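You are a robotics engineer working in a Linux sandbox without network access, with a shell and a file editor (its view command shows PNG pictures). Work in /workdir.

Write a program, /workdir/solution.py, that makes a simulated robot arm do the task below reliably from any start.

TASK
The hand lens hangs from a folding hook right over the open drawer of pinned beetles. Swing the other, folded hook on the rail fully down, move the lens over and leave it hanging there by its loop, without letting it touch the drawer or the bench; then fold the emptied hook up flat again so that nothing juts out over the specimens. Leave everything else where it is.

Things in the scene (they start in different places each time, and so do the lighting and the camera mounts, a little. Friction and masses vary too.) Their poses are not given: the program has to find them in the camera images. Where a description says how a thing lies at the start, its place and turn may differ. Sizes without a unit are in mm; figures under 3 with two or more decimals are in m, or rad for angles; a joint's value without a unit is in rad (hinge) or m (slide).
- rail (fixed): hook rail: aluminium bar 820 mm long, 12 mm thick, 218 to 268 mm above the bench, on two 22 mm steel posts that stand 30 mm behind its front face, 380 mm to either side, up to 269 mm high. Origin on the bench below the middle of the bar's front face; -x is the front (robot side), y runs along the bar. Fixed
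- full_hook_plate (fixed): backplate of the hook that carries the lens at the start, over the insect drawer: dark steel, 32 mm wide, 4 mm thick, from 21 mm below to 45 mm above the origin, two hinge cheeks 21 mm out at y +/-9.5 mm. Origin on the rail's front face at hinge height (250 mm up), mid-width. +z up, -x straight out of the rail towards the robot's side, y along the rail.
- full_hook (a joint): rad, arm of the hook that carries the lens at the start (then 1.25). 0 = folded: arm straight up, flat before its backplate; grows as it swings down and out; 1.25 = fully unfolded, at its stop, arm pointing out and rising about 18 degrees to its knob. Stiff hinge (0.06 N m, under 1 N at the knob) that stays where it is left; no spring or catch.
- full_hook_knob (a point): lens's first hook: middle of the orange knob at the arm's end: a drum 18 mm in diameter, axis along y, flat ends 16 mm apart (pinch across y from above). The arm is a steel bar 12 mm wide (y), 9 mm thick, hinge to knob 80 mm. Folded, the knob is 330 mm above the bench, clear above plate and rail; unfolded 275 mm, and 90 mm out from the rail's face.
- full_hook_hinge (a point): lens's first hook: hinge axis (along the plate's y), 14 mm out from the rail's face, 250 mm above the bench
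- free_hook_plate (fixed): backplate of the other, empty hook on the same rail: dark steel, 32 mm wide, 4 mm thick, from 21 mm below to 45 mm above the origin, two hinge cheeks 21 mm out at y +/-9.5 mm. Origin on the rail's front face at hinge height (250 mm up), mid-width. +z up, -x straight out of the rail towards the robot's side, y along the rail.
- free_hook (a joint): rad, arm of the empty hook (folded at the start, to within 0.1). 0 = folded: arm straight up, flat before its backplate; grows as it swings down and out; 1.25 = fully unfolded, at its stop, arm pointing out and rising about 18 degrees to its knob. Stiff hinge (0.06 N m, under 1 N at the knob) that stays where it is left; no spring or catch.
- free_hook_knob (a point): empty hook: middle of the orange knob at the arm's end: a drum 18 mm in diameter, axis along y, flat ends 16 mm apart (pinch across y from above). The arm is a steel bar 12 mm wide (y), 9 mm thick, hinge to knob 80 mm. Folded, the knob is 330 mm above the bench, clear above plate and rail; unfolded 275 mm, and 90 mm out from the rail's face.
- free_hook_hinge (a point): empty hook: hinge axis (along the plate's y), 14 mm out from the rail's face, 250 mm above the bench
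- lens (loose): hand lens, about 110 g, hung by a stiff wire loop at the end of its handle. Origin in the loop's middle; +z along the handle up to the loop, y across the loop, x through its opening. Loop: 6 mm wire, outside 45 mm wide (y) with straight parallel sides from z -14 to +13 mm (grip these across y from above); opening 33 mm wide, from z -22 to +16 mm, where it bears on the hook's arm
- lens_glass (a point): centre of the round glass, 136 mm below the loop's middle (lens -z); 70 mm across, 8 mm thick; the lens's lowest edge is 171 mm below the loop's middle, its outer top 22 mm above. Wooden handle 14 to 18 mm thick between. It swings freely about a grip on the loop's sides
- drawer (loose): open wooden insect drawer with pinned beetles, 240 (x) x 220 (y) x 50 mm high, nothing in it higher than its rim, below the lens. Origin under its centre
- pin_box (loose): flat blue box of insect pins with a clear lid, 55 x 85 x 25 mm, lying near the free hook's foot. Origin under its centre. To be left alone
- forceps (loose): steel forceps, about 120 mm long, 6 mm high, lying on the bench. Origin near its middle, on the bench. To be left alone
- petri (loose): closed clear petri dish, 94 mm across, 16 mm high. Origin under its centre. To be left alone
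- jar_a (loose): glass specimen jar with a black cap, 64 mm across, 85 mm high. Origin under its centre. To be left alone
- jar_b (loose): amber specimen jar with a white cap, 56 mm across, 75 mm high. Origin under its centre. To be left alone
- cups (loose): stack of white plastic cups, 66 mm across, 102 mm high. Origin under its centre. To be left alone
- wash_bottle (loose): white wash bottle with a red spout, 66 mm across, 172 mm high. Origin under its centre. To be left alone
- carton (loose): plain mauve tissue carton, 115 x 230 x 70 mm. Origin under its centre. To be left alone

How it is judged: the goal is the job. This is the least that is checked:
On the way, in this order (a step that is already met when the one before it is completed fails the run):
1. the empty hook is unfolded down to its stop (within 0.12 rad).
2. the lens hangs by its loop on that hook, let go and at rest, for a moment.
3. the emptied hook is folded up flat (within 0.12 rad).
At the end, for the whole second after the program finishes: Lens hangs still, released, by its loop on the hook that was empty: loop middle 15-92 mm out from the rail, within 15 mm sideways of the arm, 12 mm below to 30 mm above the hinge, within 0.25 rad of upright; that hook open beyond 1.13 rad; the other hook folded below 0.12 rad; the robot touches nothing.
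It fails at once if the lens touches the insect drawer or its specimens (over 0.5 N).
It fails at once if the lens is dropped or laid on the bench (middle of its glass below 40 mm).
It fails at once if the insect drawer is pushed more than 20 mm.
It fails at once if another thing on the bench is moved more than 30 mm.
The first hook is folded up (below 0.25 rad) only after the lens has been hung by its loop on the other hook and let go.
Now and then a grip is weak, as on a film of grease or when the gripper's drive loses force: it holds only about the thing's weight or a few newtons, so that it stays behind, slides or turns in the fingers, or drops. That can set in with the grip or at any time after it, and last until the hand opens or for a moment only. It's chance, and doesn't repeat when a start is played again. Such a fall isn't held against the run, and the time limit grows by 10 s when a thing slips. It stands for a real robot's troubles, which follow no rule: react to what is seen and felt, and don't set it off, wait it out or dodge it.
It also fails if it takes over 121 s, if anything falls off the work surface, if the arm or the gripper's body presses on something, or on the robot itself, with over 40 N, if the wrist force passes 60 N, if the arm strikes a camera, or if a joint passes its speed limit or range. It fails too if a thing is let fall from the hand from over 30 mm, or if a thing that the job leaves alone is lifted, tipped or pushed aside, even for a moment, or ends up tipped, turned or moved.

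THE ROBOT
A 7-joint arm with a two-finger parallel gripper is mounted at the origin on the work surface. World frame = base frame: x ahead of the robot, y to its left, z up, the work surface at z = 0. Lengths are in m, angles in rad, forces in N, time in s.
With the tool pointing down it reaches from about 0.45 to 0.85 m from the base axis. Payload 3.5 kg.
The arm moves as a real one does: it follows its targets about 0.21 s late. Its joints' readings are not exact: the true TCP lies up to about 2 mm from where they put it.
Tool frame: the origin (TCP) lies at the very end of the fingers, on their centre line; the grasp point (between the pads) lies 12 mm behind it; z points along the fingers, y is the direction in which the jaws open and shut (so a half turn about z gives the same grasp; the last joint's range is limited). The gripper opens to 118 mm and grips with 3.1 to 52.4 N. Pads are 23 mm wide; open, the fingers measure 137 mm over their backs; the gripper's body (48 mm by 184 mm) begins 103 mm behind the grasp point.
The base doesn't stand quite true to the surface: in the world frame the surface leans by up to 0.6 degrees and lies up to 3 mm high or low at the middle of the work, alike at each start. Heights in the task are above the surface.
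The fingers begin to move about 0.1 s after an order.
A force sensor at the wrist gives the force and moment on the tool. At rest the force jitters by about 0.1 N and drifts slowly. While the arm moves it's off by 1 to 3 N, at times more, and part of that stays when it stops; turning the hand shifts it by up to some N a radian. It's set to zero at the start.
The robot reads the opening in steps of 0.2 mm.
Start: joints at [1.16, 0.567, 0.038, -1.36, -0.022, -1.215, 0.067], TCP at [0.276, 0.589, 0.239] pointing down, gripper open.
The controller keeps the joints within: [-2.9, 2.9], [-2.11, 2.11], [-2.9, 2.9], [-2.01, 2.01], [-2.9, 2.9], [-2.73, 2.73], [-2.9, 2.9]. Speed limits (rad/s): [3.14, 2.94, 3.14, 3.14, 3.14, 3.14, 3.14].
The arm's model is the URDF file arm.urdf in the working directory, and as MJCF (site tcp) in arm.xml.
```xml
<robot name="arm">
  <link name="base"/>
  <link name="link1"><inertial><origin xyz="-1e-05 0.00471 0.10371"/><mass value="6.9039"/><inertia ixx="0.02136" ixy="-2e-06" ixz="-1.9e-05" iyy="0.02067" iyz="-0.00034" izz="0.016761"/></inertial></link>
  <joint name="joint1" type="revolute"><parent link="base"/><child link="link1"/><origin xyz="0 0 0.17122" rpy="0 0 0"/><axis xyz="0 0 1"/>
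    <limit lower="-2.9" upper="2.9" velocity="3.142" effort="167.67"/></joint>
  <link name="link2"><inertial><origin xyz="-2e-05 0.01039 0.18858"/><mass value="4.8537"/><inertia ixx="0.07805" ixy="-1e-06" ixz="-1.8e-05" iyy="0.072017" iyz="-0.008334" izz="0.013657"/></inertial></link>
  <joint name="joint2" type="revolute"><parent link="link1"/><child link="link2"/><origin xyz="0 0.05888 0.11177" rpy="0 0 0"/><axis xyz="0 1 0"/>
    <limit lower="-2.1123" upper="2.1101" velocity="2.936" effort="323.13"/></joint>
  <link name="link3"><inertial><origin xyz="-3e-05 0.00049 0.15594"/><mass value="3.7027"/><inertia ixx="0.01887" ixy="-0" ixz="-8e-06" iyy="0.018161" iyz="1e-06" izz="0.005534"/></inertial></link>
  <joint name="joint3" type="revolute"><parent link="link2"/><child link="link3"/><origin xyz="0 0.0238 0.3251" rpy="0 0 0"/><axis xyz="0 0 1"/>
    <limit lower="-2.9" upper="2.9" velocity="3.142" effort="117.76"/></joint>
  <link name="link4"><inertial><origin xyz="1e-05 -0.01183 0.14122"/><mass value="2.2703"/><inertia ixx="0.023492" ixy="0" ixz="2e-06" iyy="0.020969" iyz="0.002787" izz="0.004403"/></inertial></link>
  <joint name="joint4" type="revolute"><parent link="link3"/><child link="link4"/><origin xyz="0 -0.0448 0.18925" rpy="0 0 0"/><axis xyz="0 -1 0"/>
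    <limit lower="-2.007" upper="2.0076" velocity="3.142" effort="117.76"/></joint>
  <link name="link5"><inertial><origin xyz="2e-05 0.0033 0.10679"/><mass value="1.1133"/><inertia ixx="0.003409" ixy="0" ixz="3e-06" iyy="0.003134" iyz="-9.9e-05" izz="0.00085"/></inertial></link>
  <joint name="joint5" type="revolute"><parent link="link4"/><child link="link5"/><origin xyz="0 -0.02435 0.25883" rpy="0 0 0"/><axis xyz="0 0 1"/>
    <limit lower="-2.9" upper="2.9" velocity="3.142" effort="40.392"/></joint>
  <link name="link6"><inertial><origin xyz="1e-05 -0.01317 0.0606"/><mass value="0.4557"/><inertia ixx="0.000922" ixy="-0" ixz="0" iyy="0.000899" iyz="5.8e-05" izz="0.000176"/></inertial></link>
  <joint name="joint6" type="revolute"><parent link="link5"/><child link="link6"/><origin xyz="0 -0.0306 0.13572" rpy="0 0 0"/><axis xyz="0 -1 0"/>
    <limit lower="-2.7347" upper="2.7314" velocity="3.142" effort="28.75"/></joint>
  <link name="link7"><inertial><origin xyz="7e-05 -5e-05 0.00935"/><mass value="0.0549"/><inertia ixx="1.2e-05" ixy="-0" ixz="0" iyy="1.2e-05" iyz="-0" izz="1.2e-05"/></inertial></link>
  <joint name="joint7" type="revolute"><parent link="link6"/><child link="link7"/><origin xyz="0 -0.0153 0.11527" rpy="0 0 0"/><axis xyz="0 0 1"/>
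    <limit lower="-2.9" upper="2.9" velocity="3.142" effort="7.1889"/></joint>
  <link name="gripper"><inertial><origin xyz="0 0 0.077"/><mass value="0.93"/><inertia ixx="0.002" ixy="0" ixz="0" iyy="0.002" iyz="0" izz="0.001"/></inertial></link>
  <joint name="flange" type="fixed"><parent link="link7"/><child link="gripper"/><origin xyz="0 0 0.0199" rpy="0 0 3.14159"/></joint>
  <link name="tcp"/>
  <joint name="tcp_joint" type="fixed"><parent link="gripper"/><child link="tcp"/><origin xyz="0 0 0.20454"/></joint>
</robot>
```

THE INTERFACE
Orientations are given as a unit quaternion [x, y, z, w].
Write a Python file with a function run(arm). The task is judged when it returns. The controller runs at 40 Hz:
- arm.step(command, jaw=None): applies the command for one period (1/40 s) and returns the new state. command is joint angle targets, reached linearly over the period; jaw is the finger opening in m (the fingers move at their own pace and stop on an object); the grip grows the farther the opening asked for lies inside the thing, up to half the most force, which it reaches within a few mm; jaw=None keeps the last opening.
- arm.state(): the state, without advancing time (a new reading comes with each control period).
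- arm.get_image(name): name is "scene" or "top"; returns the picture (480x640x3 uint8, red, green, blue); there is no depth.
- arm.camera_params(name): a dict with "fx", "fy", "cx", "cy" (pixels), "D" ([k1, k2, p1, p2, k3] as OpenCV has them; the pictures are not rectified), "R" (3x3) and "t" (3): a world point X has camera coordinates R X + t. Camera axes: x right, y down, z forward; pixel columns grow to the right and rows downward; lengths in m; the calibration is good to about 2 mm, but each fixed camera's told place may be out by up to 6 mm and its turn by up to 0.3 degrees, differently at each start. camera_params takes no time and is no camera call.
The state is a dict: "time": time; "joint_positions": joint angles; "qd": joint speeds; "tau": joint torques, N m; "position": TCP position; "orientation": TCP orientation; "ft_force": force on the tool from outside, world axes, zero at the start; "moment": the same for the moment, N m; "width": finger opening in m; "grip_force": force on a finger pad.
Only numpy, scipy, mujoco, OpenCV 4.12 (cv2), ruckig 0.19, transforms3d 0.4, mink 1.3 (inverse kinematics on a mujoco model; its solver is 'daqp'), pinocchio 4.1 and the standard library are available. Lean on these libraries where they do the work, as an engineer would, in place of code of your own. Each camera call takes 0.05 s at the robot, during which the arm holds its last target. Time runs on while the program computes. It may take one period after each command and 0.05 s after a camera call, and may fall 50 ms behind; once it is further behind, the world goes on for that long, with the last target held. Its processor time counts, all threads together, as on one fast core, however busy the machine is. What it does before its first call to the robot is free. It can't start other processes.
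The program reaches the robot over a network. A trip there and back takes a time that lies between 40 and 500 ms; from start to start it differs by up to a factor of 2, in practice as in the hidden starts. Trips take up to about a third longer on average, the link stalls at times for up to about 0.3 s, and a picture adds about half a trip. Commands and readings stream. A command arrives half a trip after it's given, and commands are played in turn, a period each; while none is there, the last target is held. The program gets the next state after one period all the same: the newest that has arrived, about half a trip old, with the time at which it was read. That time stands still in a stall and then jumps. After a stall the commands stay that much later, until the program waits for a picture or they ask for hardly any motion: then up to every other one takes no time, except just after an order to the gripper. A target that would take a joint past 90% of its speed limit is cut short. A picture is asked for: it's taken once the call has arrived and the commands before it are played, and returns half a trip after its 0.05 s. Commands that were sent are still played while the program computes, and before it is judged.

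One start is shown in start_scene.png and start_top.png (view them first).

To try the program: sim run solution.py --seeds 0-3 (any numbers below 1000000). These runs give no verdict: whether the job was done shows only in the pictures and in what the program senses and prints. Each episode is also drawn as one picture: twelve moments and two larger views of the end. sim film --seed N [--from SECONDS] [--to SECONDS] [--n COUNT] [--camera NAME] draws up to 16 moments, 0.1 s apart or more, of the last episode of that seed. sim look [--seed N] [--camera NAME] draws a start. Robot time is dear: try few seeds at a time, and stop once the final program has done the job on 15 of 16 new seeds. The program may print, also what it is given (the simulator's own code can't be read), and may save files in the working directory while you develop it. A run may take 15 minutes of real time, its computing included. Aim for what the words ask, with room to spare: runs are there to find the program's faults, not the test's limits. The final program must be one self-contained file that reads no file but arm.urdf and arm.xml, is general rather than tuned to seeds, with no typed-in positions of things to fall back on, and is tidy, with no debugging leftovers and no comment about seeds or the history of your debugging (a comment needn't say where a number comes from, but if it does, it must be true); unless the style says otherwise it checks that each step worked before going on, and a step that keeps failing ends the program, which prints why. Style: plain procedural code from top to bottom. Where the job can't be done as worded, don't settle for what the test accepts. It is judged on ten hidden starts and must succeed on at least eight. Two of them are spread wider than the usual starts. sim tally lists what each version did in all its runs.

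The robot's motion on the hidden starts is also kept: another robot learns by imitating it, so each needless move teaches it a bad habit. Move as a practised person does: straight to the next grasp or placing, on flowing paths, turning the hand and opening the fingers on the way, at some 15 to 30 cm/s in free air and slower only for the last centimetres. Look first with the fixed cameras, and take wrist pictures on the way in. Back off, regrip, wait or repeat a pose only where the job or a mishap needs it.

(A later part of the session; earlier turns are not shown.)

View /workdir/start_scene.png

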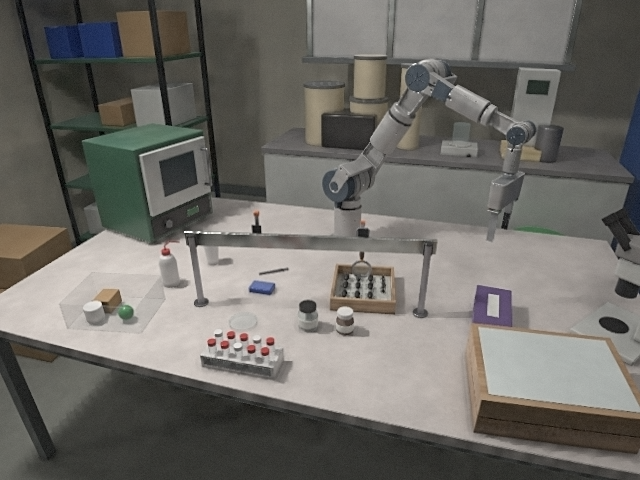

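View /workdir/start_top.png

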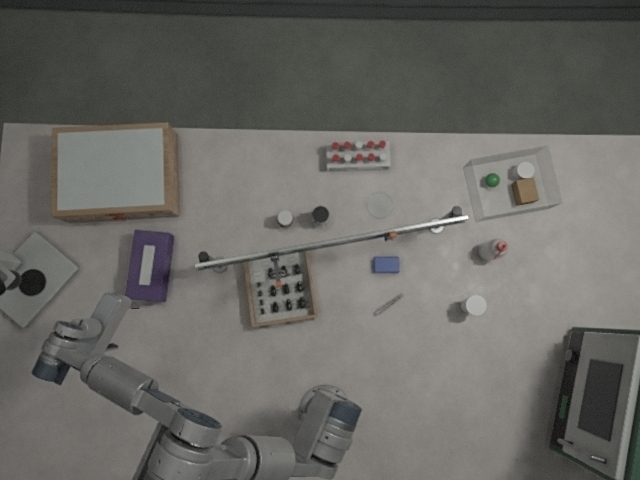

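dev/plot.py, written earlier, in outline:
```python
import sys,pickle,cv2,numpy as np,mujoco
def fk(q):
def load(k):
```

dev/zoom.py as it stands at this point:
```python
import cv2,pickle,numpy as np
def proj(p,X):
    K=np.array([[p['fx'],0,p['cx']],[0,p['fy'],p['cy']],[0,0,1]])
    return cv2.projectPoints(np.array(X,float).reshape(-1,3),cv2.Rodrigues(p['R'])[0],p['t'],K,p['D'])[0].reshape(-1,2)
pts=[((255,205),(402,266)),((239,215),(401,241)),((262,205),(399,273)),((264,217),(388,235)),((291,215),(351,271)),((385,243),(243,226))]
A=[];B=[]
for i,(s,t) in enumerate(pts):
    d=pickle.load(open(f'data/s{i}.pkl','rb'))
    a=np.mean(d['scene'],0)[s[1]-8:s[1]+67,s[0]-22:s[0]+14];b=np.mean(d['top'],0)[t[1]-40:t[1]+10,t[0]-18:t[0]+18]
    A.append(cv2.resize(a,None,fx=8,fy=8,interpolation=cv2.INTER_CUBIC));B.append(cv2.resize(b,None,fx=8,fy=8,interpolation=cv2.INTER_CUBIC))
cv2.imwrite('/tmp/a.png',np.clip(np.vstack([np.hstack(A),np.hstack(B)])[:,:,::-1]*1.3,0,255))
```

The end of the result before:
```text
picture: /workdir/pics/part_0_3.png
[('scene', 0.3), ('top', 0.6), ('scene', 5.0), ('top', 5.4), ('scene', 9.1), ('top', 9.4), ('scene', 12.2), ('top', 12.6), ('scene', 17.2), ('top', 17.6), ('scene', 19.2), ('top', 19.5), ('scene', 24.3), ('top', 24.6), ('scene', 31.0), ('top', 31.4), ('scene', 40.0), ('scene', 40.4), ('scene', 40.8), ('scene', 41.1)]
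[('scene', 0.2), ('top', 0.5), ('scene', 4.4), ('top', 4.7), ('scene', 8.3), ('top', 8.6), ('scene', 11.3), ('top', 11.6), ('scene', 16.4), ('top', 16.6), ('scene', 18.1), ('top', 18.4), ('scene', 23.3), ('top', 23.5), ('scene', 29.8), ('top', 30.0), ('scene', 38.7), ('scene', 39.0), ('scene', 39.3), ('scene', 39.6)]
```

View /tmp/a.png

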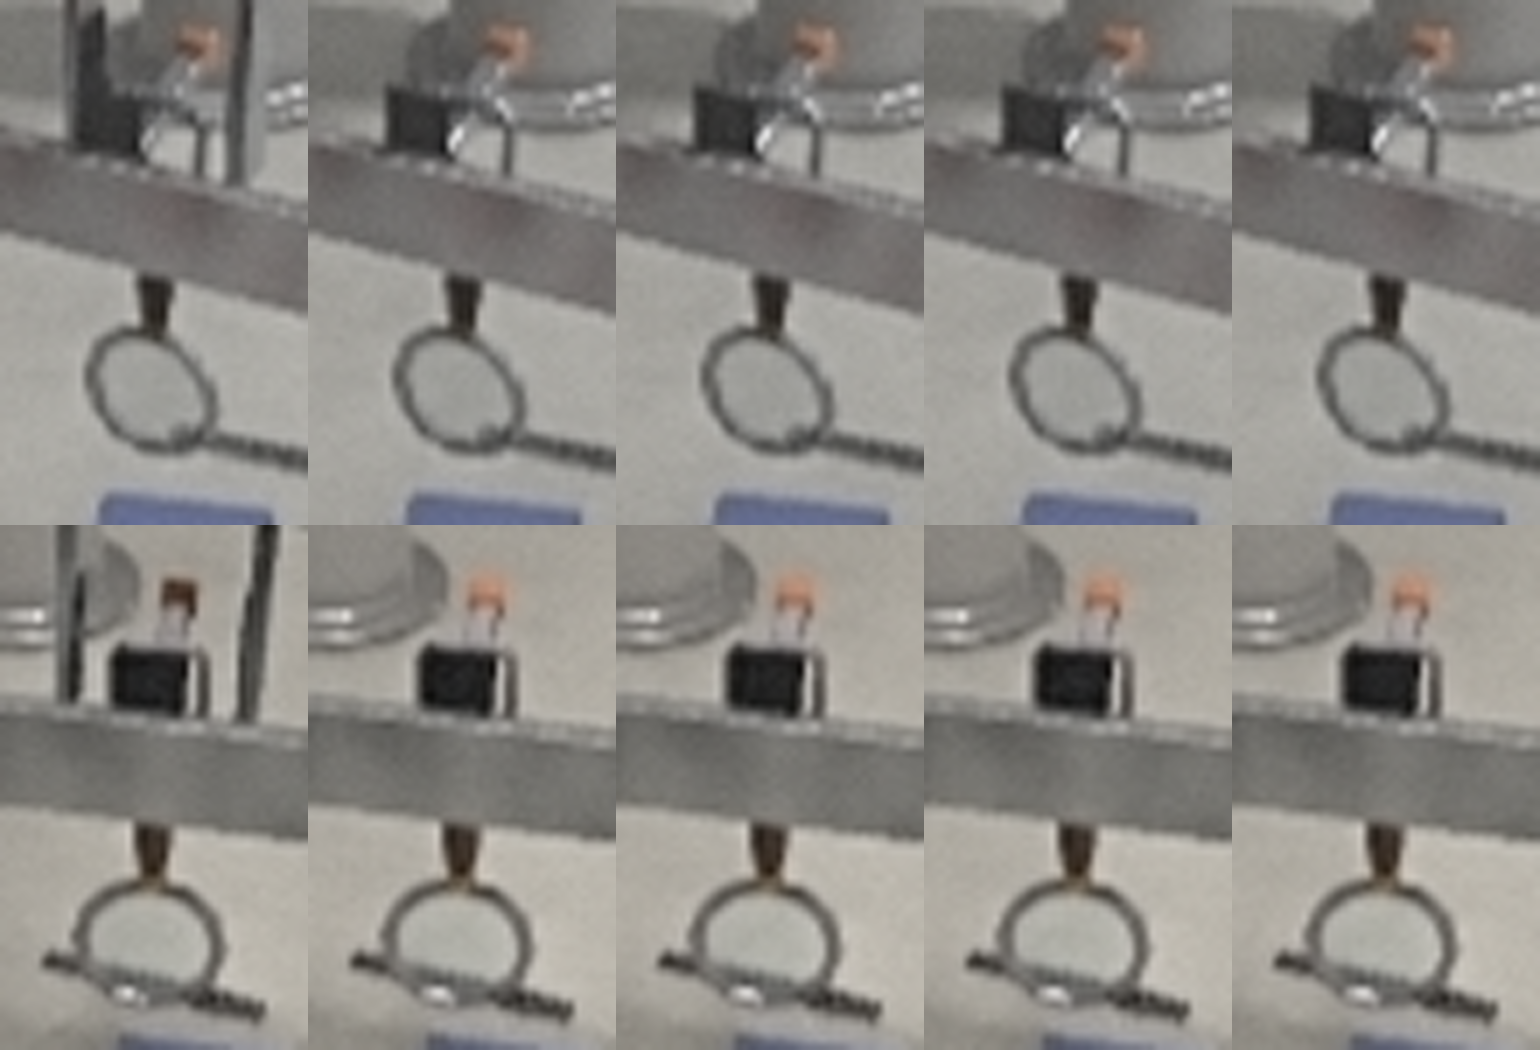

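```bash
cd /workdir; cat > solution.py <<'E'
"""Unfold the empty hook, move the hand lens over to it, and fold the emptied hook.

Places near a hook are given in that hook's frame: origin on the bench below the
backplate's middle, -x out of the rail, y along it, z up.
"""
import itertools
from types import SimpleNamespace

import cv2
import mink
import mujoco
import numpy as np
from scipy.ndimage import gaussian_filter1d, map_coordinates
from scipy.optimize import least_squares
from scipy.spatial.transform import Rotation

PERIOD = 1 / 40
TRIES = 4
UP = np.array([0.0, 0.0, 1.0])

HINGE_OUT, HINGE_UP, HOOK_LENGTH, HOOK_OPEN = 0.014, 0.250, 0.080, 1.25
ARM_HALF_THICK, KNOB_WIDTH = 0.0045, 0.016
LOOP_WIDTH, LOOP_BEARING, GLASS_BELOW_LOOP = 0.045, 0.016, 0.136
RAIL_BOX = ([0.0, -1.0, 0.216], [0.012, 1.0, 0.271])
PLATE_BOX = ([-0.004, -0.018, 0.229], [0.0, 0.018, 0.297])

KNOB_DEPTH, LOOP_DEPTH = 0.013, 0.015   # fingertips below the middle of what they hold
KNOB_JAW_OPEN, KNOB_JAW_SHUT = 0.050, 0.0153   # a light pinch lets the knob turn between the pads
LOOP_JAW_OPEN, LOOP_JAW_SHUT = 0.080, 0.038
HANG_OUT = 0.055     # where on the arm the lens is hung
CLEAR_OUT = 0.128    # how far from the rail lens and fingers pass a knob sideways
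LENS_SEEN = 0.25     # least outline score that counts as a lens


# ---------------------------------------------------------------- geometry

def turn(yaw):
    c, s = np.cos(yaw), np.sin(yaw)
    return np.array([[c, -s, 0.0], [s, c, 0.0], [0.0, 0.0, 1.0]])


def to_world(hook, local):
    return hook.origin + np.asarray(local) @ turn(hook.yaw).T


def to_hook(hook, world):
    return (np.asarray(world) - hook.origin) @ turn(hook.yaw)


def knob_at(angle):
    return np.array([-HINGE_OUT - HOOK_LENGTH * np.sin(angle), 0.0, HINGE_UP + HOOK_LENGTH * np.cos(angle)])


def hanging_at(out):
    """The loop's middle when it rests on an unfolded arm, `out` from the rail."""
    arm_top = HINGE_UP + (out - HINGE_OUT) / np.tan(HOOK_OPEN) + ARM_HALF_THICK / np.sin(HOOK_OPEN)
    return np.array([-out, 0.0, arm_top - LOOP_BEARING])


def threading_at(out):
    """The loop's middle when its opening is level with the unfolded knob."""
    return np.array([-out, 0.0, knob_at(HOOK_OPEN)[2] + 0.002])


def dashes(corners, step):
    """A polyline cut into short pieces, as an array [piece, end, xyz]."""
    pieces = []
    for a, b in itertools.pairwise(np.asarray(corners, float)):
        points = np.linspace(a, b, max(2, round(np.linalg.norm(b - a) / step) + 1))
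        pieces.append(np.stack([points[:-1], points[1:]], 1))
    return np.concatenate(pieces)


def hidden(eye, points, boxes):
    """Which points lie behind one of the boxes, seen from `eye`."""
    behind = np.zeros(points.shape[:-1], bool)
    for low, high in boxes:
        a, b = (low - points) / (eye - points), (high - points) / (eye - points)
        behind |= np.maximum(a, b).min(-1) > np.maximum(np.minimum(a, b).max(-1), 0) + 0.001
    return behind


# ---------------------------------------------------------------- cameras

def eye_of(cam):
    return -cam["R"].T @ cam["t"]


def project(cam, points):
    p = np.asarray(points) @ cam["R"].T + cam["t"]
    xy = p[..., :2] / p[..., 2:]
    r2 = (xy ** 2).sum(-1, keepdims=True)
    k1, k2, _, _, k3 = cam["D"]
    return xy * (1 + r2 * (k1 + r2 * (k2 + r2 * k3))) * [cam["fx"], cam["fy"]] + [cam["cx"], cam["cy"]]


def at_height(cam, pixel, z):
    """Where a pixel's ray meets the level plane at height z."""
    matrix = np.array([[cam["fx"], 0, cam["cx"]], [0, cam["fy"], cam["cy"]], [0, 0, 1]])
    xy = cv2.undistortPoints(np.array([[pixel]], float), matrix, np.asarray(cam["D"])).ravel()
    eye, ray = eye_of(cam), cam["R"].T @ np.append(xy, 1.0)
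    return eye + ray * (z - eye[2]) / ray[2]


def remounted(cam, error):
    spin = Rotation.from_rotvec(error[3:]).as_matrix()
    return dict(cam, R=spin @ cam["R"], t=spin @ (cam["t"] + error[:3]))


def log_grey(image):
    return np.log(cv2.GaussianBlur(cv2.cvtColor(image, cv2.COLOR_RGB2GRAY).astype(np.float32), (0, 0), 0.6) + 15)


def sample(image, pixels):
    return map_coordinates(image, [pixels[..., 1], pixels[..., 0]], order=1, mode="nearest")


def across(grey, pieces, offsets):
    """Brightness at the given pixel offsets to the side of projected line pieces."""
    along = pieces[..., 1, :] - pieces[..., 0, :]
    normal = along[..., ::-1] * [1, -1] / np.linalg.norm(along, axis=-1, keepdims=True)
    return [sample(grey, pieces.mean(-2) + offset * normal) for offset in offsets]


# ---------------------------------------------------------------- finding things

def orange_spots(image):
    """Small orange spots, as (pixel, strength)."""
    smooth = cv2.GaussianBlur(image.astype(np.float32), (0, 0), 1.0)
    smooth *= 120 / np.median(smooth[200:360:4, 160:480:4].reshape(-1, 3), axis=0)
    red, yellow = smooth[..., 0] - smooth[..., 1], smooth[..., 1] - smooth[..., 2]
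    strength = cv2.morphologyEx(red - 0.5 * yellow, cv2.MORPH_TOPHAT, np.ones((11, 11), np.uint8))
    peaks = (strength == cv2.dilate(strength, np.ones((7, 7), np.uint8))) & (strength > 6)
    peaks &= (red > 5) & (yellow > 0.1 * red)
    spots = []
    for y, x in zip(*np.nonzero(peaks[4:-4, 4:-4])):
        top = float(strength[y + 4, x + 4])
        m = cv2.moments(np.maximum(strength[y:y + 9, x:x + 9] - 0.45 * top, 0))
        spots.append((np.array([x + m["m10"] / m["m00"], y + m["m01"] / m["m00"]]), top))
    return spots


def knob_pixel(cams, name, hook, angle):
    """Where a knob's spot shows. From behind, the arm covers the knob's lower part."""
    return project(cams[name], to_world(hook, knob_at(angle) + (0.003 * UP if name == "scene" else 0)))


def find_knobs(cams, images):
    """The folded and the unfolded knob: spots on which both cameras agree at those two heights."""
    spots = {name: orange_spots(images[name]) for name in cams}
    candidates = []
    for angle in (0.0, HOOK_OPEN):
        scene, top = ([(at_height(cams[name], pixel, knob_at(angle)[2]), pixel, strength)
                       for pixel, strength in spots[name]] for name in ("scene", "top"))
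        candidates.append([SimpleNamespace(place=b[0], miss=a[0] - b[0], pixels={"scene": a[1], "top": b[1]},
                                           merit=np.log(a[2] * b[2]))
                           for a, b in itertools.product(scene, top)
                           if np.linalg.norm(a[0] - b[0]) < 0.05 and 0.3 < np.hypot(*b[0][:2]) < 0.9])
    pairs = [(a, b) for a, b in itertools.product(*candidates) if 0.12 < np.linalg.norm(a.place - b.place) < 0.78]
    if not pairs:
        raise RuntimeError("the two hooks' knobs are not to be seen")
    return max(pairs, key=lambda p: p[0].merit + p[1].merit - (np.linalg.norm(p[0].miss - p[1].miss) / 0.012) ** 2)


def find_rail_yaw(cam, image, folded, unfolded):
    """The direction, near the one that the knobs suggest, along which the rail's edges add up sharpest."""
    side = np.sign(unfolded[1] - folded[1])
    along = side * (unfolded - folded)[:2]
    span = np.linalg.norm(along)
    guess = np.arctan2(-along[0], along[1]) - side * np.arcsin((knob_at(0.05) - knob_at(HOOK_OPEN))[0] / span)
    x, y = np.meshgrid(np.arange(-0.01, 0.05, 0.0015), side * np.linspace(-0.06, span + 0.06, 80))
    strip = np.stack([x, y, np.full_like(x, 0.268 - folded[2])], -1)
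    yaws, grey = guess + np.arange(-0.05, 0.05, 0.002), log_grey(image)
    sharpness = [np.sum(np.diff(sample(grey, project(cam, folded + strip @ turn(yaw).T)).mean(0)) ** 2) for yaw in yaws]
    return yaws[np.argmax(gaussian_filter1d(sharpness, 1.0))]


def find_hand(cam, image, state):
    """A world point of the robot's own hand and the pixel at which it really shows."""
    inner, outer = state["width"] / 2, state["width"] / 2 + 0.007
    boxes = [([-0.024, -0.092, -0.197], [0.024, 0.092, -0.115]),
             ([-0.0115, inner, -0.115], [0.0115, outer, 0]), ([-0.0115, -outer, -0.115], [0.0115, -inner, 0])]
    edges = []
    for s in (-1, 1):
        for z in (-0.197, -0.115):
            edges += [dashes([[s * 0.024, -0.08, z], [s * 0.024, 0.08, z]], 0.008),
                      dashes([[-0.015, s * 0.092, z], [0.015, s * 0.092, z]], 0.005)]
        for y in (s * inner, s * outer):
            edges.append(dashes([[-0.0115, y, -0.05], [-0.0115, y, 0], [0.0115, y, 0], [0.0115, y, -0.05]], 0.005))
    edges, axes = np.concatenate(edges), Rotation.from_quat(state["orientation"]).as_matrix()
    edges = edges[~hidden((eye_of(cam) - state["position"]) @ axes, edges.mean(1), boxes)] @ axes.T + state["position"]
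    pieces, grey, shift = project(cam, edges), log_grey(image), np.zeros(2)
    for steps in (np.arange(-8, 8.1, 1.0), np.arange(-1, 1.1, 0.25)):
        shifts = shift + list(itertools.product(steps, steps))
        left, right = across(grey, pieces + shifts[:, None, None], (-0.7, 0.7))
        shift = shifts[np.sqrt(np.abs(left - right) + 0.01).mean(1).argmax()]
    middle = edges.mean((0, 1))
    return middle, project(cam, middle) + shift


def find_hooks(cams, images, state):
    """Fit both hooks and the cameras' mounting errors to the knobs and the hand: (free, full, trued cameras)."""
    folded, unfolded = find_knobs(cams, images)
    yaw = find_rail_yaw(cams["top"], images["top"], folded.place, unfolded.place)
    hand = {name: find_hand(cams[name], images[name], state) for name in cams}

    def unpack(p):
        origin, spacing, lean, angle = p[:3].copy(), p[3], p[4], p[5]
        full = SimpleNamespace(origin=origin, yaw=yaw, angle=HOOK_OPEN)
        free = SimpleNamespace(origin=to_world(full, [0, spacing, spacing * lean]), yaw=yaw, angle=angle)
        return free, full, {"scene": remounted(cams["scene"], p[6:12]), "top": remounted(cams["top"], p[12:])}

    def misfit(p):
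        free, full, trued = unpack(p)
        terms = [[p[2] / 0.003, p[4] / 0.005, (p[5] - 0.05) / 0.05], p[6:] / 0.003]
        for name in cams:
            terms += [(knob_pixel(trued, name, free, free.angle) - folded.pixels[name]) / 0.4,
                      (knob_pixel(trued, name, full, full.angle) - unfolded.pixels[name]) / 0.4,
                      (project(trued[name], hand[name][0]) - hand[name][1]) / 0.6]
        return np.concatenate(terms)

    start = np.zeros(18)
    start[:3] = unfolded.place - turn(yaw) @ knob_at(HOOK_OPEN)
    start[3] = ((folded.place - unfolded.place) @ turn(yaw))[1]
    return unpack(least_squares(misfit, start, method="lm", xtol=1e-5).x)


def find_hook_angle(cams, images, hook):
    """The hook's angle as its knob shows it, or None if the knob is not seen."""
    angles = np.arange(-0.05, HOOK_OPEN + 0.1, 0.01)
    misses = []
    for name, image in images.items():
        spots = np.array([pixel for pixel, _ in orange_spots(image)]).reshape(-1, 1, 2)
        arc = np.array([knob_pixel(cams, name, hook, angle) for angle in angles])
        misses.append(np.linalg.norm(arc - spots, axis=-1).min(0, initial=4.0))
    best = np.argmin(np.square(misses).sum(0))
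    return float(np.clip(angles[best], 0, HOOK_OPEN)) if np.min(misses, 0)[best] < 2.5 else None


def lens_outline():
    """Centre lines of the lens's parts in its own frame, each with the half width of a band that spans it, in pixels."""
    half = [[0, 0.0195, -0.014], [0, 0.0195, 0.012], [0, 0.010, 0.019]]
    loop = dashes(half + (np.array(half[::-1]) * [1, -1, 1]).tolist(), 0.004)
    handle = dashes([[0, 0, -0.030], [0, 0, -0.098]], 0.006)
    rim = dashes([[0, 0.033 * np.sin(a), 0.033 * np.cos(a) - GLASS_BELOW_LOOP] for a in np.linspace(0, 2 * np.pi, 33)], 1)
    return [(loop, 2.0), (handle, 4.0), (rim, 2.0)]


def lens_scores(cam, grey, frame, places, attitudes, boxes):
    """How well the picture shows a lens at each pose (loop's middle and attitude in `frame`), from about 0 to 1."""
    eye, total, count = to_hook(frame, eye_of(cam)), 0, 0
    for part, band in lens_outline():
        pieces = places[:, None, None] + np.tensordot(attitudes, part, (2, 2)).transpose(0, 2, 3, 1)
        left, middle, right = across(grey, project(cam, to_world(frame, pieces)), (-band, 0, band))
        dark, glint = np.minimum(left, right) - middle, middle - np.maximum(left, right)
        outer_edge = np.maximum(left, right) - middle
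        evidence = np.clip(np.maximum(dark, 0.5 * glint) / 0.2, 0, 1) * 0.8 + np.clip(outer_edge / 0.2, 0, 1) * 0.2
        seen = ~hidden(eye, pieces.mean(2), boxes)
        total, count = total + (evidence * seen).sum(1), count + seen.sum(1)
    return total / (count + 10)


def best_lens_pose(cam, image, hook, places, swings):
    """The best of the given places and swings about the rail's direction: (place, swing, score)."""
    places, swings = np.repeat(places, len(swings), 0), np.tile(swings, len(places))
    attitudes = Rotation.from_rotvec(np.outer(swings, [0, 1, 0])).as_matrix()
    scores = lens_scores(cam, log_grey(image), hook, places, attitudes, [RAIL_BOX, PLATE_BOX])
    best = scores.argmax()
    return places[best], swings[best], scores[best]


def find_hung_lens(cam, image, hook):
    """How far out from the rail a lens hangs upright on this hook, or None."""
    places = [hanging_at(out) + [0, y, 0] for out in np.arange(0.020, 0.086, 0.001) for y in (-0.002, 0, 0.002)]
    place, _, score = best_lens_pose(cam, image, hook, places, [0.0])
    print("hung", place, score)
    return -place[0] if score > LENS_SEEN else None


def find_slide(cam, image, hook, expected):
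    """How far below its expected place the held lens is, or None if it is not there."""
    places = [expected + [0, y, -slide] for slide in np.arange(-0.004, 0.028, 0.001) for y in (-0.002, 0, 0.002)]
    place, swing, score = best_lens_pose(cam, image, hook, places, [-0.06, -0.03, 0.0, 0.03, 0.06])
    print("slide", place - expected, swing, score)
    return expected[2] - place[2] if score > LENS_SEEN else None
E
cat > dev/v1.py <<'E'
import sys,pickle,time;sys.path[:0]=['.','dev']
from solution import *
from plot import load
np.set_printoptions(precision=4,suppress=True,linewidth=160)
for i in range(6):
    d=pickle.load(open(f'data/s{i}.pkl','rb'))
    for j in range(2):
        cams={n:d[n+'_p'] for n in('scene','top')};ims={n:d[n][j] for n in cams}
        t=time.process_time();free,full,cams=find_hooks(cams,ims,d['s']);t1=time.process_time()-t
        print(i,full.origin,free.origin,round(free.yaw,3),round(free.angle,3),find_hook_angle(cams,ims,free),find_hook_angle(cams,{'scene':ims['scene']},full),round(t1,2))
        find_hung_lens(cams['scene'],ims['scene'],full)
    find_hung_lens(cams['scene'],ims['scene'],free)
for k in('179701','268479'):
    d=load(k);I=d['ims'];free,full,cams=find_hooks(d['cams'],{'scene':I[0][3],'top':I[1][3]},I[0][2])
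    print(k,'touch',to_hook(free,I[4][2]['position']),to_hook(full,d['position'][1180]))
    c=cams['scene'];u=find_hung_lens(c,I[0][3],full);find_hung_lens(c,I[8][3],full);find_hung_lens(c,I[10][3],full)
    g=to_hook(full,I[10][2]['position'])-hanging_at(u);print(g)
    t=time.process_time();find_slide(c,I[12][3],free,to_hook(free,I[12][2]['position'])-g*[1,0,1]);print(time.process_time()-t)
    find_slide(c,I[2][3],free,to_hook(free,I[12][2]['position'])-g*[1,0,1])
    for j in(14,16): find_hung_lens(c,I[j][3],free);find_hung_lens(c,I[j][3],full)
    print([find_hook_angle(cams,{'scene':I[j][3]},h) for j,h in((8,free),(16,free),(16,full),(17,full))])
E
OMP_NUM_THREADS=1 python dev/v1.py
```

```text
0 [ 0.529  -0.2455 -0.0015] [ 0.597   0.0767 -0.0017] -0.208 0.113 0.12000000000000004 1.25 0.16
hung [-0.053   0.      0.2517] 0.3501756892484777
0 [ 0.5293 -0.245  -0.0017] [ 0.5972  0.077  -0.0018] -0.208 0.113 0.12000000000000004 1.25 0.14
hung [-0.053   0.      0.2517] 0.3548449908985811
hung [-0.064   0.002   0.2554] 0.07965234018141223
1 [ 0.6093 -0.2139 -0.0026] [ 0.5428  0.1457 -0.0031] 0.183 0.027 0.030000000000000013 1.25 0.12
hung [-0.05   -0.002   0.2507] 0.4028329329057173
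1 [ 0.6093 -0.2138 -0.0029] [ 0.5429  0.1458 -0.0036] 0.183 0.026 0.020000000000000004 1.25 0.11
hung [-0.05   -0.002   0.2507] 0.40628204345703123
hung [-0.061   0.002   0.2544] 0.14691182433581743
2 [ 0.5187 -0.242  -0.0022] [ 0.5728  0.0899 -0.0022] -0.162 0.041 0.04000000000000002 1.25 0.13
hung [-0.051  0.002  0.251] 0.48018886196997856
2 [ 0.519  -0.2421 -0.0028] [ 0.573   0.0896 -0.0029] -0.161 0.039 0.04000000000000002 1.25 0.12
hung [-0.051  0.002  0.251] 0.4912563754666236
hung [-0.02    0.002   0.2407] 0.10376368316949583
3 [ 0.6224 -0.1683 -0.0001] [ 0.6111  0.1909 -0.0004] 0.032 0.068 0.07000000000000002 1.25 0.11
hung [-0.052   0.      0.2514] 0.4862211461652789
3 [ 0.6225 -0.1682 -0.0001] [ 0.6112  0.191  -0.0004] 0.031 0.069 0.07000000000000002 1.25 0.11
hung [-0.054  0.     0.252] 0.4754848792904713
hung [-0.061   0.002   0.2544] 0.13922409933121477
4 [ 0.5294 -0.0875 -0.0028] [ 0.5846  0.2237 -0.0029] -0.176 0.111 0.12000000000000004 1.25 0.11
hung [-0.058  -0.002   0.2534] 0.3421258311117849
4 [ 0.5293 -0.0875 -0.0027] [ 0.5847  0.2237 -0.0028] -0.176 0.112 0.12000000000000004 1.25 0.1
hung [-0.058  -0.002   0.2534] 0.34650611877441406
hung [-0.061   0.002   0.2544] 0.12577887050441053
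5 [ 0.65    0.2267 -0.0018] [ 0.6247 -0.0466 -0.0021] -0.092 0.072 0.07000000000000002 1.25 0.1
hung [-0.056   0.      0.2527] 0.4499730594822618
5 [ 0.6501  0.2267 -0.0018] [ 0.6247 -0.0467 -0.0021] -0.093 0.072 0.07000000000000002 1.25 0.11
hung [-0.056   0.      0.2527] 0.44687865210361166
hung [-0.055   0.002   0.2524] 0.05439104799364434
179701 touch [-0.0225  0.0029  0.3221] [-0.0904  0.0031  0.2674]
hung [-0.053   0.      0.2517] 0.34891504399916706
hung [-0.053   0.      0.2517] 0.38804113163667564
hung [-0.053   0.002   0.2517] 0.37686805164112763
[-0.0026  0.0059 -0.0075]
slide [ 0.    -0.002  0.002] 0.0 0.5582095875459558
0.03315052400000029
slide [ 0.    -0.002  0.004] 0.06 0.06346604616745659
hung [-0.05    0.002   0.2507] 0.5642135225493332
hung [-0.081  0.     0.261] 0.15571910045186027
hung [-0.05    0.002   0.2507] 0.5663511999722185
hung [-0.027   0.002   0.2431] 0.12958178953690963
[1.11, 1.2100000000000002, 0.16000000000000003, 0.16000000000000003]
268479 touch [-0.0208  0.0021  0.3176] [-0.092   0.0021  0.2627]
hung [-0.052   0.      0.2514] 0.48621425294039544
hung [-0.054  0.     0.252] 0.4824264401295146
hung [-0.054  0.     0.252] 0.42575117017402025
[-0.0051 -0.0004 -0.0113]
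slide [ 0.    -0.002  0.002] 0.03 0.5955484708150228
0.03480534100000021
slide [ 0.     0.002 -0.027] 0.06 0.14455500188863502
hung [-0.052  -0.002   0.2514] 0.540610763261903
hung [-0.02   -0.002   0.2407] 0.14894767836028455
hung [-0.052  -0.002   0.2514] 0.5096921380960716
hung [-0.02   -0.002   0.2407] 0.1460285560757506
[1.1900000000000002, 1.2400000000000002, 0.21000000000000008, 0.22000000000000008]
```

```bash
cd /workdir; cat > dev/v2.py <<'E'
import sys,pickle,time;sys.path[:0]=['.','dev']
from solution import *
from plot import load
rows=[]
for k in('179701','268479'):
    d=load(k);I=d['ims'];free,full,cams=find_hooks(d['cams'],{'scene':I[0][3],'top':I[1][3]},I[0][2]);R=[]
    for j,h in((0,free),(8,free),(9,free),(16,free),(0,full),(16,full)):
        n=I[j][0];o=knob_pixel(cams,n,h,.7).astype(int)-[14,18]
        im=cv2.resize(I[j][3][o[1]:o[1]+42,o[0]:o[0]+28,::-1],None,fx=10,fy=10,interpolation=cv2.INTER_CUBIC)
        for a in np.arange(0,1.26,.125): cv2.circle(im,tuple(((knob_pixel(cams,n,h,a)-o+.5)*10).astype(int).tolist()),2,(0,255,0),-1)
        for p,s in orange_spots(I[j][3]): cv2.circle(im,tuple(((p-o+.5)*10).astype(int).tolist()),3,(255,0,0),-1)
        R.append(im)
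    rows.append(np.hstack(R));print(find_hook_angle(cams,{'top':I[9][3]},free))
cv2.imwrite('/tmp/a.png',np.vstack(rows))
E
python dev/v2.py
```

View /tmp/a.png

```text
None
1.2000000000000002
```

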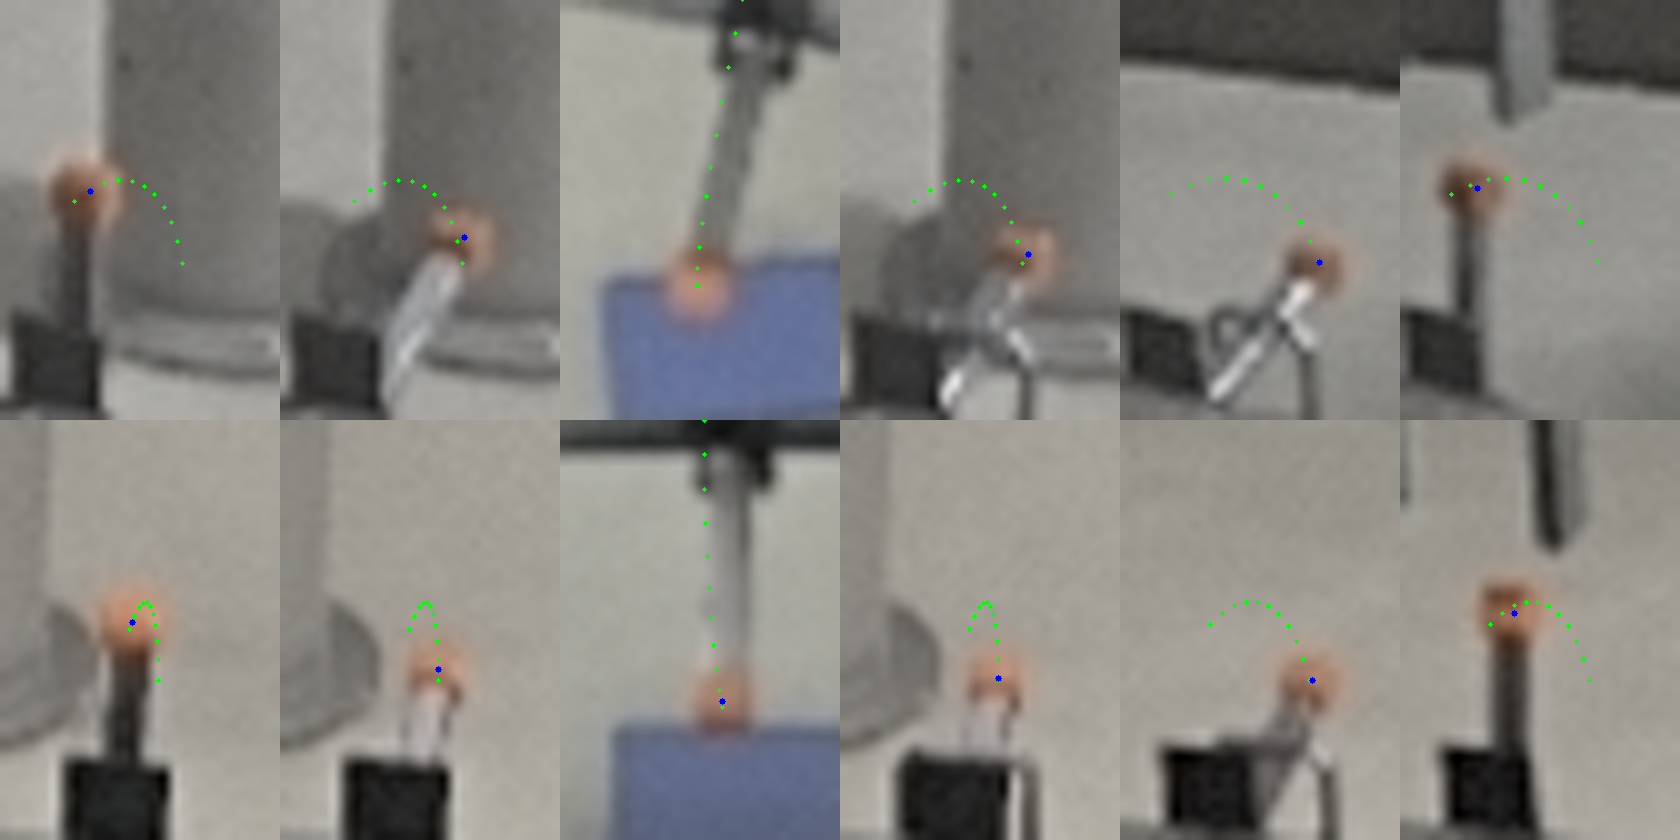

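```bash
cd /workdir; cat >> solution.py <<'E'


# ---------------------------------------------------------------- moving

def connect(arm):
    """The robot: its link, its inverse kinematics, its last target and its last reading."""
    model = mujoco.MjModel.from_xml_path("arm.xml")
    # Pitch about the jaws' axis is free to give where the elbow reaches its limit.
    tool = mink.FrameTask("tcp", "site", position_cost=1.0, orientation_cost=[0.3, 0.02, 0.3])
    elbow = mink.PostureTask(model, cost=[0, 0, 0.003, 0, 0, 0, 0])
    limits = [mink.ConfigurationLimit(model, min_distance_from_limits=0.03)]
    state = arm.state()
    elbow.set_target(state["joint_positions"])
    config = mink.Configuration(model, state["joint_positions"])
    pose = config.get_transform_frame_to_world("tcp", "site")
    x_axis = pose.rotation().as_matrix()[:, 0]
    return SimpleNamespace(arm=arm, config=config, tool=tool, elbow=elbow, limits=limits, state=state,
                           place=pose.translation().copy(), yaw=np.arctan2(x_axis[1], x_axis[0]),
                           forces=[state["ft_force"]], cams={name: arm.camera_params(name) for name in ("scene", "top")})


def command(bot, place, yaw, jaw=None):
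    """One control period towards a fingertip place, the hand pointing down."""
    down = mink.SO3.from_matrix(turn(yaw) @ np.diag([1.0, -1.0, -1.0]))
    bot.tool.set_target(mink.SE3.from_rotation_and_translation(down, place))
    for _ in range(2):
        rate = mink.solve_ik(bot.config, [bot.tool, bot.elbow], PERIOD, "daqp", damping=1e-6, limits=bot.limits)
        bot.config.integrate_inplace(rate, PERIOD)
    bot.place, bot.yaw = np.array(place), yaw
    bot.state = bot.arm.step(bot.config.q, jaw)
    bot.forces.append(bot.state["ft_force"])


def felt(bot, readings=3):
    return np.mean(bot.forces[-readings:], axis=0)


def hold(bot, seconds, jaw=None, until=lambda: False):
    """Stay put for at most this long; True as soon as `until` is met."""
    for _ in range(round(seconds / PERIOD)):
        command(bot, bot.place, bot.yaw, jaw)
        if until():
            return True
    return False


def glide(bot, hook, legs, jaw=None, blend=0.11, until=lambda: False):
    """Flow through (place in the hook's frame, speed) legs, corners rounded over about `blend` seconds,
    the hand turning square to the rail on the way. Breaks off and gives True as soon as `until` is met."""
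    points = np.array([bot.place] + [to_world(hook, place) for place, _ in legs])
    times = np.cumsum([0, *(np.linalg.norm(np.diff(points, axis=0), axis=1) / [speed for _, speed in legs])])
    ticks = np.arange(-2 * blend, times[-1] + 2 * blend + PERIOD, PERIOD)
    path = np.stack([np.interp(ticks, times, axis) for axis in points.T], 1)
    path = gaussian_filter1d(path, blend / PERIOD, axis=0, mode="nearest", truncate=2.0)
    share = np.minimum(np.linspace(0, 1.3, len(path)), 1)
    yaws = bot.yaw + (hook.yaw - bot.yaw) * share ** 2 * (3 - 2 * share)
    for place, yaw in zip(path, yaws):
        command(bot, place, yaw, jaw)
        if until():
            return True
    return False


def reach(bot, hook, place, jaw, height):
    """Up to the crossing height, over, and down onto a place, setting the jaws on the way."""
    here = to_hook(hook, bot.place)
    distance = np.linalg.norm((place - here)[:2])
    rise = here + (place - here) * (0.35 if here[0] < -0.15 else min(0.3, 0.01 / (distance + 1e-6)))
    rise[2] = max(height, here[2])
    above = np.array([place[0], place[1], height])
    glide(bot, hook, [(rise, 0.28 if here[0] < -0.15 else 0.17), (above, 0.28), (place + 0.015 * UP, 0.14), (place, 0.07)], jaw, 0.13)


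def close_jaws(bot, jaw):
    """Close until the fingers stand still on something or at the opening asked for; gives the opening."""
    start, widths = bot.state["width"], []

    def stopped():
        widths.append((bot.state["time"], bot.state["width"]))
        recent = [width for time, width in widths if time > widths[-1][0] - 0.09]
        return len(recent) < len(widths) and recent[-1] < start - 0.004 and len(recent) > 2 and np.ptp(recent) < 0.0003

    hold(bot, 2.0, jaw, stopped)
    return bot.state["width"]


def look(bot, name="scene"):
    image = bot.arm.get_image(name)
    bot.state = bot.arm.state()
    return image


# ---------------------------------------------------------------- the steps

def pinch_at(angle):
    """Fingertip place on a knob. The knob rolls across the pads as the hook swings, so it starts off their middle."""
    return knob_at(angle) - [KNOB_ROLL * (angle - HOOK_OPEN / 2), 0, KNOB_DEPTH]


def reach_knob(bot, hook):
    reach(bot, hook, pinch_at(hook.angle), KNOB_JAW_OPEN, knob_at(hook.angle)[2] + 0.04)


def swing_hook(bot, hooks, hook, goal):
    """Pinch the knob between the open fingers, swing it against the stop at `goal` and let go; True if the stop was felt."""
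    hold(bot, 0.1)
    rest = felt(bot, 6)
    width = close_jaws(bot, KNOB_JAW_SHUT)
    print("pinch", width, bot.state["grip_force"], (felt(bot) - rest) @ turn(hook.yaw), to_hook(hook, bot.state["position"]) - pinch_at(hook.angle))
    stop_felt = False
    if abs(width - KNOB_WIDTH) < 0.008:
        # The knob has drawn the hand to its own line: that is where the hooks are for the arm, whatever the cameras say.
        side = np.sign(((felt(bot) - rest) @ turn(hook.yaw))[1])
        aside = to_hook(hook, bot.state["position"])[1] + side * max(width - KNOB_WIDTH, 0) / 2
        shift = turn(hook.yaw) @ [0, aside, 0]
        for each in hooks:
            each.origin = each.origin + shift
        bot.cams = {name: dict(cam, t=cam["t"] - cam["R"] @ shift) for name, cam in bot.cams.items()}

        way = 1 if goal > 0 else -1
        onward = way * np.array([-np.cos(goal), 0, -np.sin(goal)])
        arc = [(pinch_at(angle), 0.09) for angle in np.linspace(hook.angle, goal, 14)[1:]]
        glide(bot, hook, arc + [(pinch_at(goal) + 0.009 * onward, 0.04)])
        stop_felt = hold(bot, 0.6, until=lambda: (rest - felt(bot)) @ turn(hook.yaw) @ onward > 4.0)
        print("stop", stop_felt, (felt(bot) - rest) @ turn(hook.yaw), bot.state["width"], bot.state["grip_force"])
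    hold(bot, 0.15, KNOB_JAW_OPEN)
    return stop_felt


def reach_loop(bot, hook, out, height=0.320):
    reach(bot, hook, hanging_at(out) - LOOP_DEPTH * UP, LOOP_JAW_OPEN, height)


def lens_lost(bot):
    return bot.state["width"] < LOOP_WIDTH - 0.004


def lift_lens(bot, hook, out):
    """Grip the loop between the open fingers and lift it off the arm.
    Gives the fingertips' depth below the loop's middle, or None, with the lens let go, if it did not come along."""
    width = close_jaws(bot, LOOP_JAW_SHUT)
    start = to_hook(hook, bot.place)
    if abs(width - LOOP_WIDTH) < 0.003:
        depth = hanging_at(out)[2] - to_hook(hook, bot.state["position"])[2]
        glide(bot, hook, [(start + 0.013 * UP, 0.06)], blend=0.08)
        hold(bot, 0.1)
        image = look(bot)
        slide = find_slide(bot.cams["scene"], image, hook, to_hook(hook, bot.state["position"]) + depth * UP)
        if slide is not None and slide < 0.005 and not lens_lost(bot):
            return depth
        glide(bot, hook, [(start, 0.05)], blend=0.08)
    print("The lens did not come along; letting go to take it again.", width)
    hold(bot, 0.4, LOOP_JAW_OPEN)
    return None


def hang_lens(bot, source, target, depth):
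    """Draw the lifted lens off its hook, carry it over, thread it on the other hook, set it down and let go."""
    off = [(threading_at(0.080), 0.07), (threading_at(0.105), 0.10), (threading_at(CLEAR_OUT), 0.15)]
    legs = [(to_hook(target, to_world(source, place)), speed) for place, speed in off]
    legs += [(threading_at(CLEAR_OUT), 0.22), (threading_at(0.114), 0.08)]
    if glide(bot, target, [(place - depth * UP, speed) for place, speed in legs], blend=0.13, until=lambda: lens_lost(bot)):
        return

    hold(bot, 0.1)
    image = look(bot)
    slide = find_slide(bot.cams["scene"], image, target, to_hook(target, bot.state["position"]) + depth * UP)
    if slide is not None and slide > 0.003:
        depth -= slide
        glide(bot, target, [(threading_at(0.114) - depth * UP, 0.06)], blend=0.08)

    rest = felt(bot, 8)
    seat = hanging_at(HANG_OUT) - depth * UP
    touched = lambda: (felt(bot) - rest)[2] > 3.5 or lens_lost(bot)
    legs = [(threading_at(0.080) - depth * UP, 0.07), (seat + 0.009 * UP, 0.07), (seat + 0.003 * UP, 0.03), (seat - 0.001 * UP, 0.012)]
    down = glide(bot, target, legs, blend=0.09, until=touched) or hold(bot, 0.5, until=touched)
    for deeper in (0.004, 0.007):
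        down = down or glide(bot, target, [(seat - deeper * UP, 0.012)], blend=0.05, until=touched) or hold(bot, 0.5, until=touched)
    print("down", down, to_hook(target, bot.state["position"]) - seat, felt(bot) - rest)
    hold(bot, 0.2, LOOP_JAW_OPEN)


def do_job(bot):
    images = {name: look(bot, name) for name in bot.cams}
    free, full, bot.cams = find_hooks(bot.cams, images, bot.state)
    hooks = (free, full)
    print(free, full)
    out = find_hung_lens(bot.cams["scene"], images["scene"], full)
    reach_knob(bot, free)
    swing_hook(bot, hooks, free, HOOK_OPEN)
    reach_loop(bot, full, out)
    image = look(bot)
    print("free angle", find_hook_angle(bot.cams, {"scene": image}, free))
    for _ in range(3):
        depth = lift_lens(bot, full, out)
        if depth is not None:
            break
    hang_lens(bot, full, free, depth)
    reach_knob(bot, full)
    image = look(bot)
    print("lens", find_hung_lens(bot.cams["scene"], image, free), find_hook_angle(bot.cams, {"scene": image}, free))
    swing_hook(bot, hooks, full, 0.0)
    glide(bot, full, [(to_hook(full, bot.place) + 0.045 * UP, 0.15)])
    image = look(bot)
    print("full angle", find_hook_angle(bot.cams, {"scene": image}, full))


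def run(arm):
    np.set_printoptions(precision=4, suppress=True)
    do_job(connect(arm))
E
sed -i 's/^HANG_OUT = /KNOB_ROLL = 0.008    # travel of the knob across the pads for each radian of swing\nHANG_OUT = /' solution.py
cat > dev/go.sh <<'E'
cd /workdir; cat solution.py dev/log.py > dev/t.py; sim run dev/t.py --seeds $1
E
sh dev/go.sh 1,4,5
```

```text
seed 1: ran (27.86 s, 0.3 s of it while the program computed)
  peaks (forces smoothed over 0.04 s; joint_speed as a share of its limit): {'wrist_N': 35.18, 'joint_speed': 0.18}
  printed:
    namespace(origin=array([ 0.5426,  0.146 , -0.0027]), yaw=np.float64(0.182785612839306), angle=np.float64(0.026990172749996863)) namespace(origin=array([ 0.6091, -0.2136, -0.0022]), yaw=np.float64(0.182785612839306), angle=1.25)
    hung [-0.05   -0.002   0.2507] 0.401315654407848
    pinch 0.015834 22.393073737621307 [-0.5319  0.5615  1.1315] [-0.0001  0.0004  0.0001]
    stop True [ 6.7319 17.8077  2.4908] 0.015834 20.294460654258728
    free angle 1.2400000000000002
    slide [0.    0.002 0.   ] -0.06 0.4739761660175939
    slide [ 0.    -0.002  0.003] 0.03 0.6388290405273438
    down True [ 0.0012  0.0006 -0.    ] [ 0.8418 -0.3065  3.6209]
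    hung [-0.056  -0.002   0.2527] 0.3815491994222005
    lens 0.056000000000000036 1.2400000000000002
    pinch 0.015834 21.547262370586395 [-0.4493 -0.2161  0.1577] [0.0003 0.     0.    ]
    stop True [-4.1481 10.8242  8.8101] 0.015834 20.6489896774292
    full angle 0.0
    LOG 423826
seed 4: ran (19.37 s, 0.19 s of it while the program computed)
  peaks (forces smoothed over 0.04 s; joint_speed as a share of its limit): {'wrist_N': 29.71, 'joint_speed': 0.18}
  printed:
    namespace(origin=array([ 0.5846,  0.2237, -0.0025]), yaw=np.float64(-0.176046555608241), angle=np.float64(0.111268415081545)) namespace(origin=array([ 0.5292, -0.0875, -0.0024]), yaw=np.float64(-0.176046555608241), angle=1.25)
    hung [-0.058  -0.002   0.2534] 0.3419983156265751
    pinch 0.015834 22.19048649072647 [-2.0265 15.0013  5.3787] [0.0009 0.0027 0.0002]
    stop True [8.1277 5.2929 2.6117] 0.015834 20.946688055992126
    free angle 1.2100000000000002
    slide [ 0.     0.    -0.006] -0.03 0.4416021223991148
    The lens did not come along; letting go to take it again. 0.044196
    slide [ 0.     0.    -0.005] -0.06 0.41314857236800656
    The lens did not come along; letting go to take it again. 0.044196
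    slide [ 0.     0.    -0.006] -0.03 0.44731773868683844
    The lens did not come along; letting go to take it again. 0.044196
    Traceback (most recent call last):
      File "/workdir/dev/t.py", line 512, in run
        try: _run(L)
             ~~~~^^^
      File "/workdir/dev/t.py", line 496, in run
        do_job(connect(arm))
        ~~~~~~^^^^^^^^^^^^^^
      File "/workdir/dev/t.py", line 484, in do_job
        hang_lens(bot, full, free, depth)
        ~~~~~~~~~^^^^^^^^^^^^^^^^^^^^^^^^
      File "/workdir/dev/t.py", line 448, in hang_lens
        if glide(bot, target, [(place - depth * UP, speed) for place, speed in legs], blend=0.13, until=lambda: lens_lost(bot)):
                                        ~~~~~~^~~~
    TypeError: unsupported operand type(s) for *: 'NoneType' and 'float'
    
    LOG 279808
seed 5: ran (25.52 s, 0.2 s of it while the program computed)
  peaks (forces smoothed over 0.04 s; joint_speed as a share of its limit): {'wrist_N': 34.93, 'joint_speed': 0.17}
  printed:
    namespace(origin=array([ 0.625 , -0.0467, -0.0015]), yaw=np.float64(-0.09285076591073217), angle=np.float64(0.0720674889802295)) namespace(origin=array([ 0.6505,  0.2266, -0.0013]), yaw=np.float64(-0.09285076591073217), angle=1.25)
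    hung [-0.056   0.      0.2527] 0.44740289156554175
    pinch 0.015834 22.542190700769424 [-1.5896 16.9154  8.6186] [0.0001 0.0019 0.0002]
    stop True [ 7.0432 15.9017  2.1136] 0.015834 20.381623059511185
    free angle 1.25
    slide [ 0.     0.002 -0.004] 0.0 0.45103688393869706
    slide [ 0.     0.    -0.002] -0.03 0.6297285897391183
    down True [-0.0002  0.0004  0.0043] [-0.7481  0.7315  4.0333]
    hung [-0.053   0.      0.2517] 0.7468905766805013
    lens 0.05300000000000003 1.25
    pinch 0.015834 21.50997430086136 [-0.032  -0.5336  0.4931] [-0.0002  0.0004 -0.    ]
    stop True [-4.0016 -6.0211  3.4154] 0.015834 20.95588356256485
    full angle 6.938893903907228e-18
    LOG 239059
seed 1 drawn, picture: /workdir/pics/film_11_1.png
seed 4 drawn, picture: /workdir/pics/film_11_4.png
seed 5 drawn, picture: /workdir/pics/film_11_5.png
3 run
```

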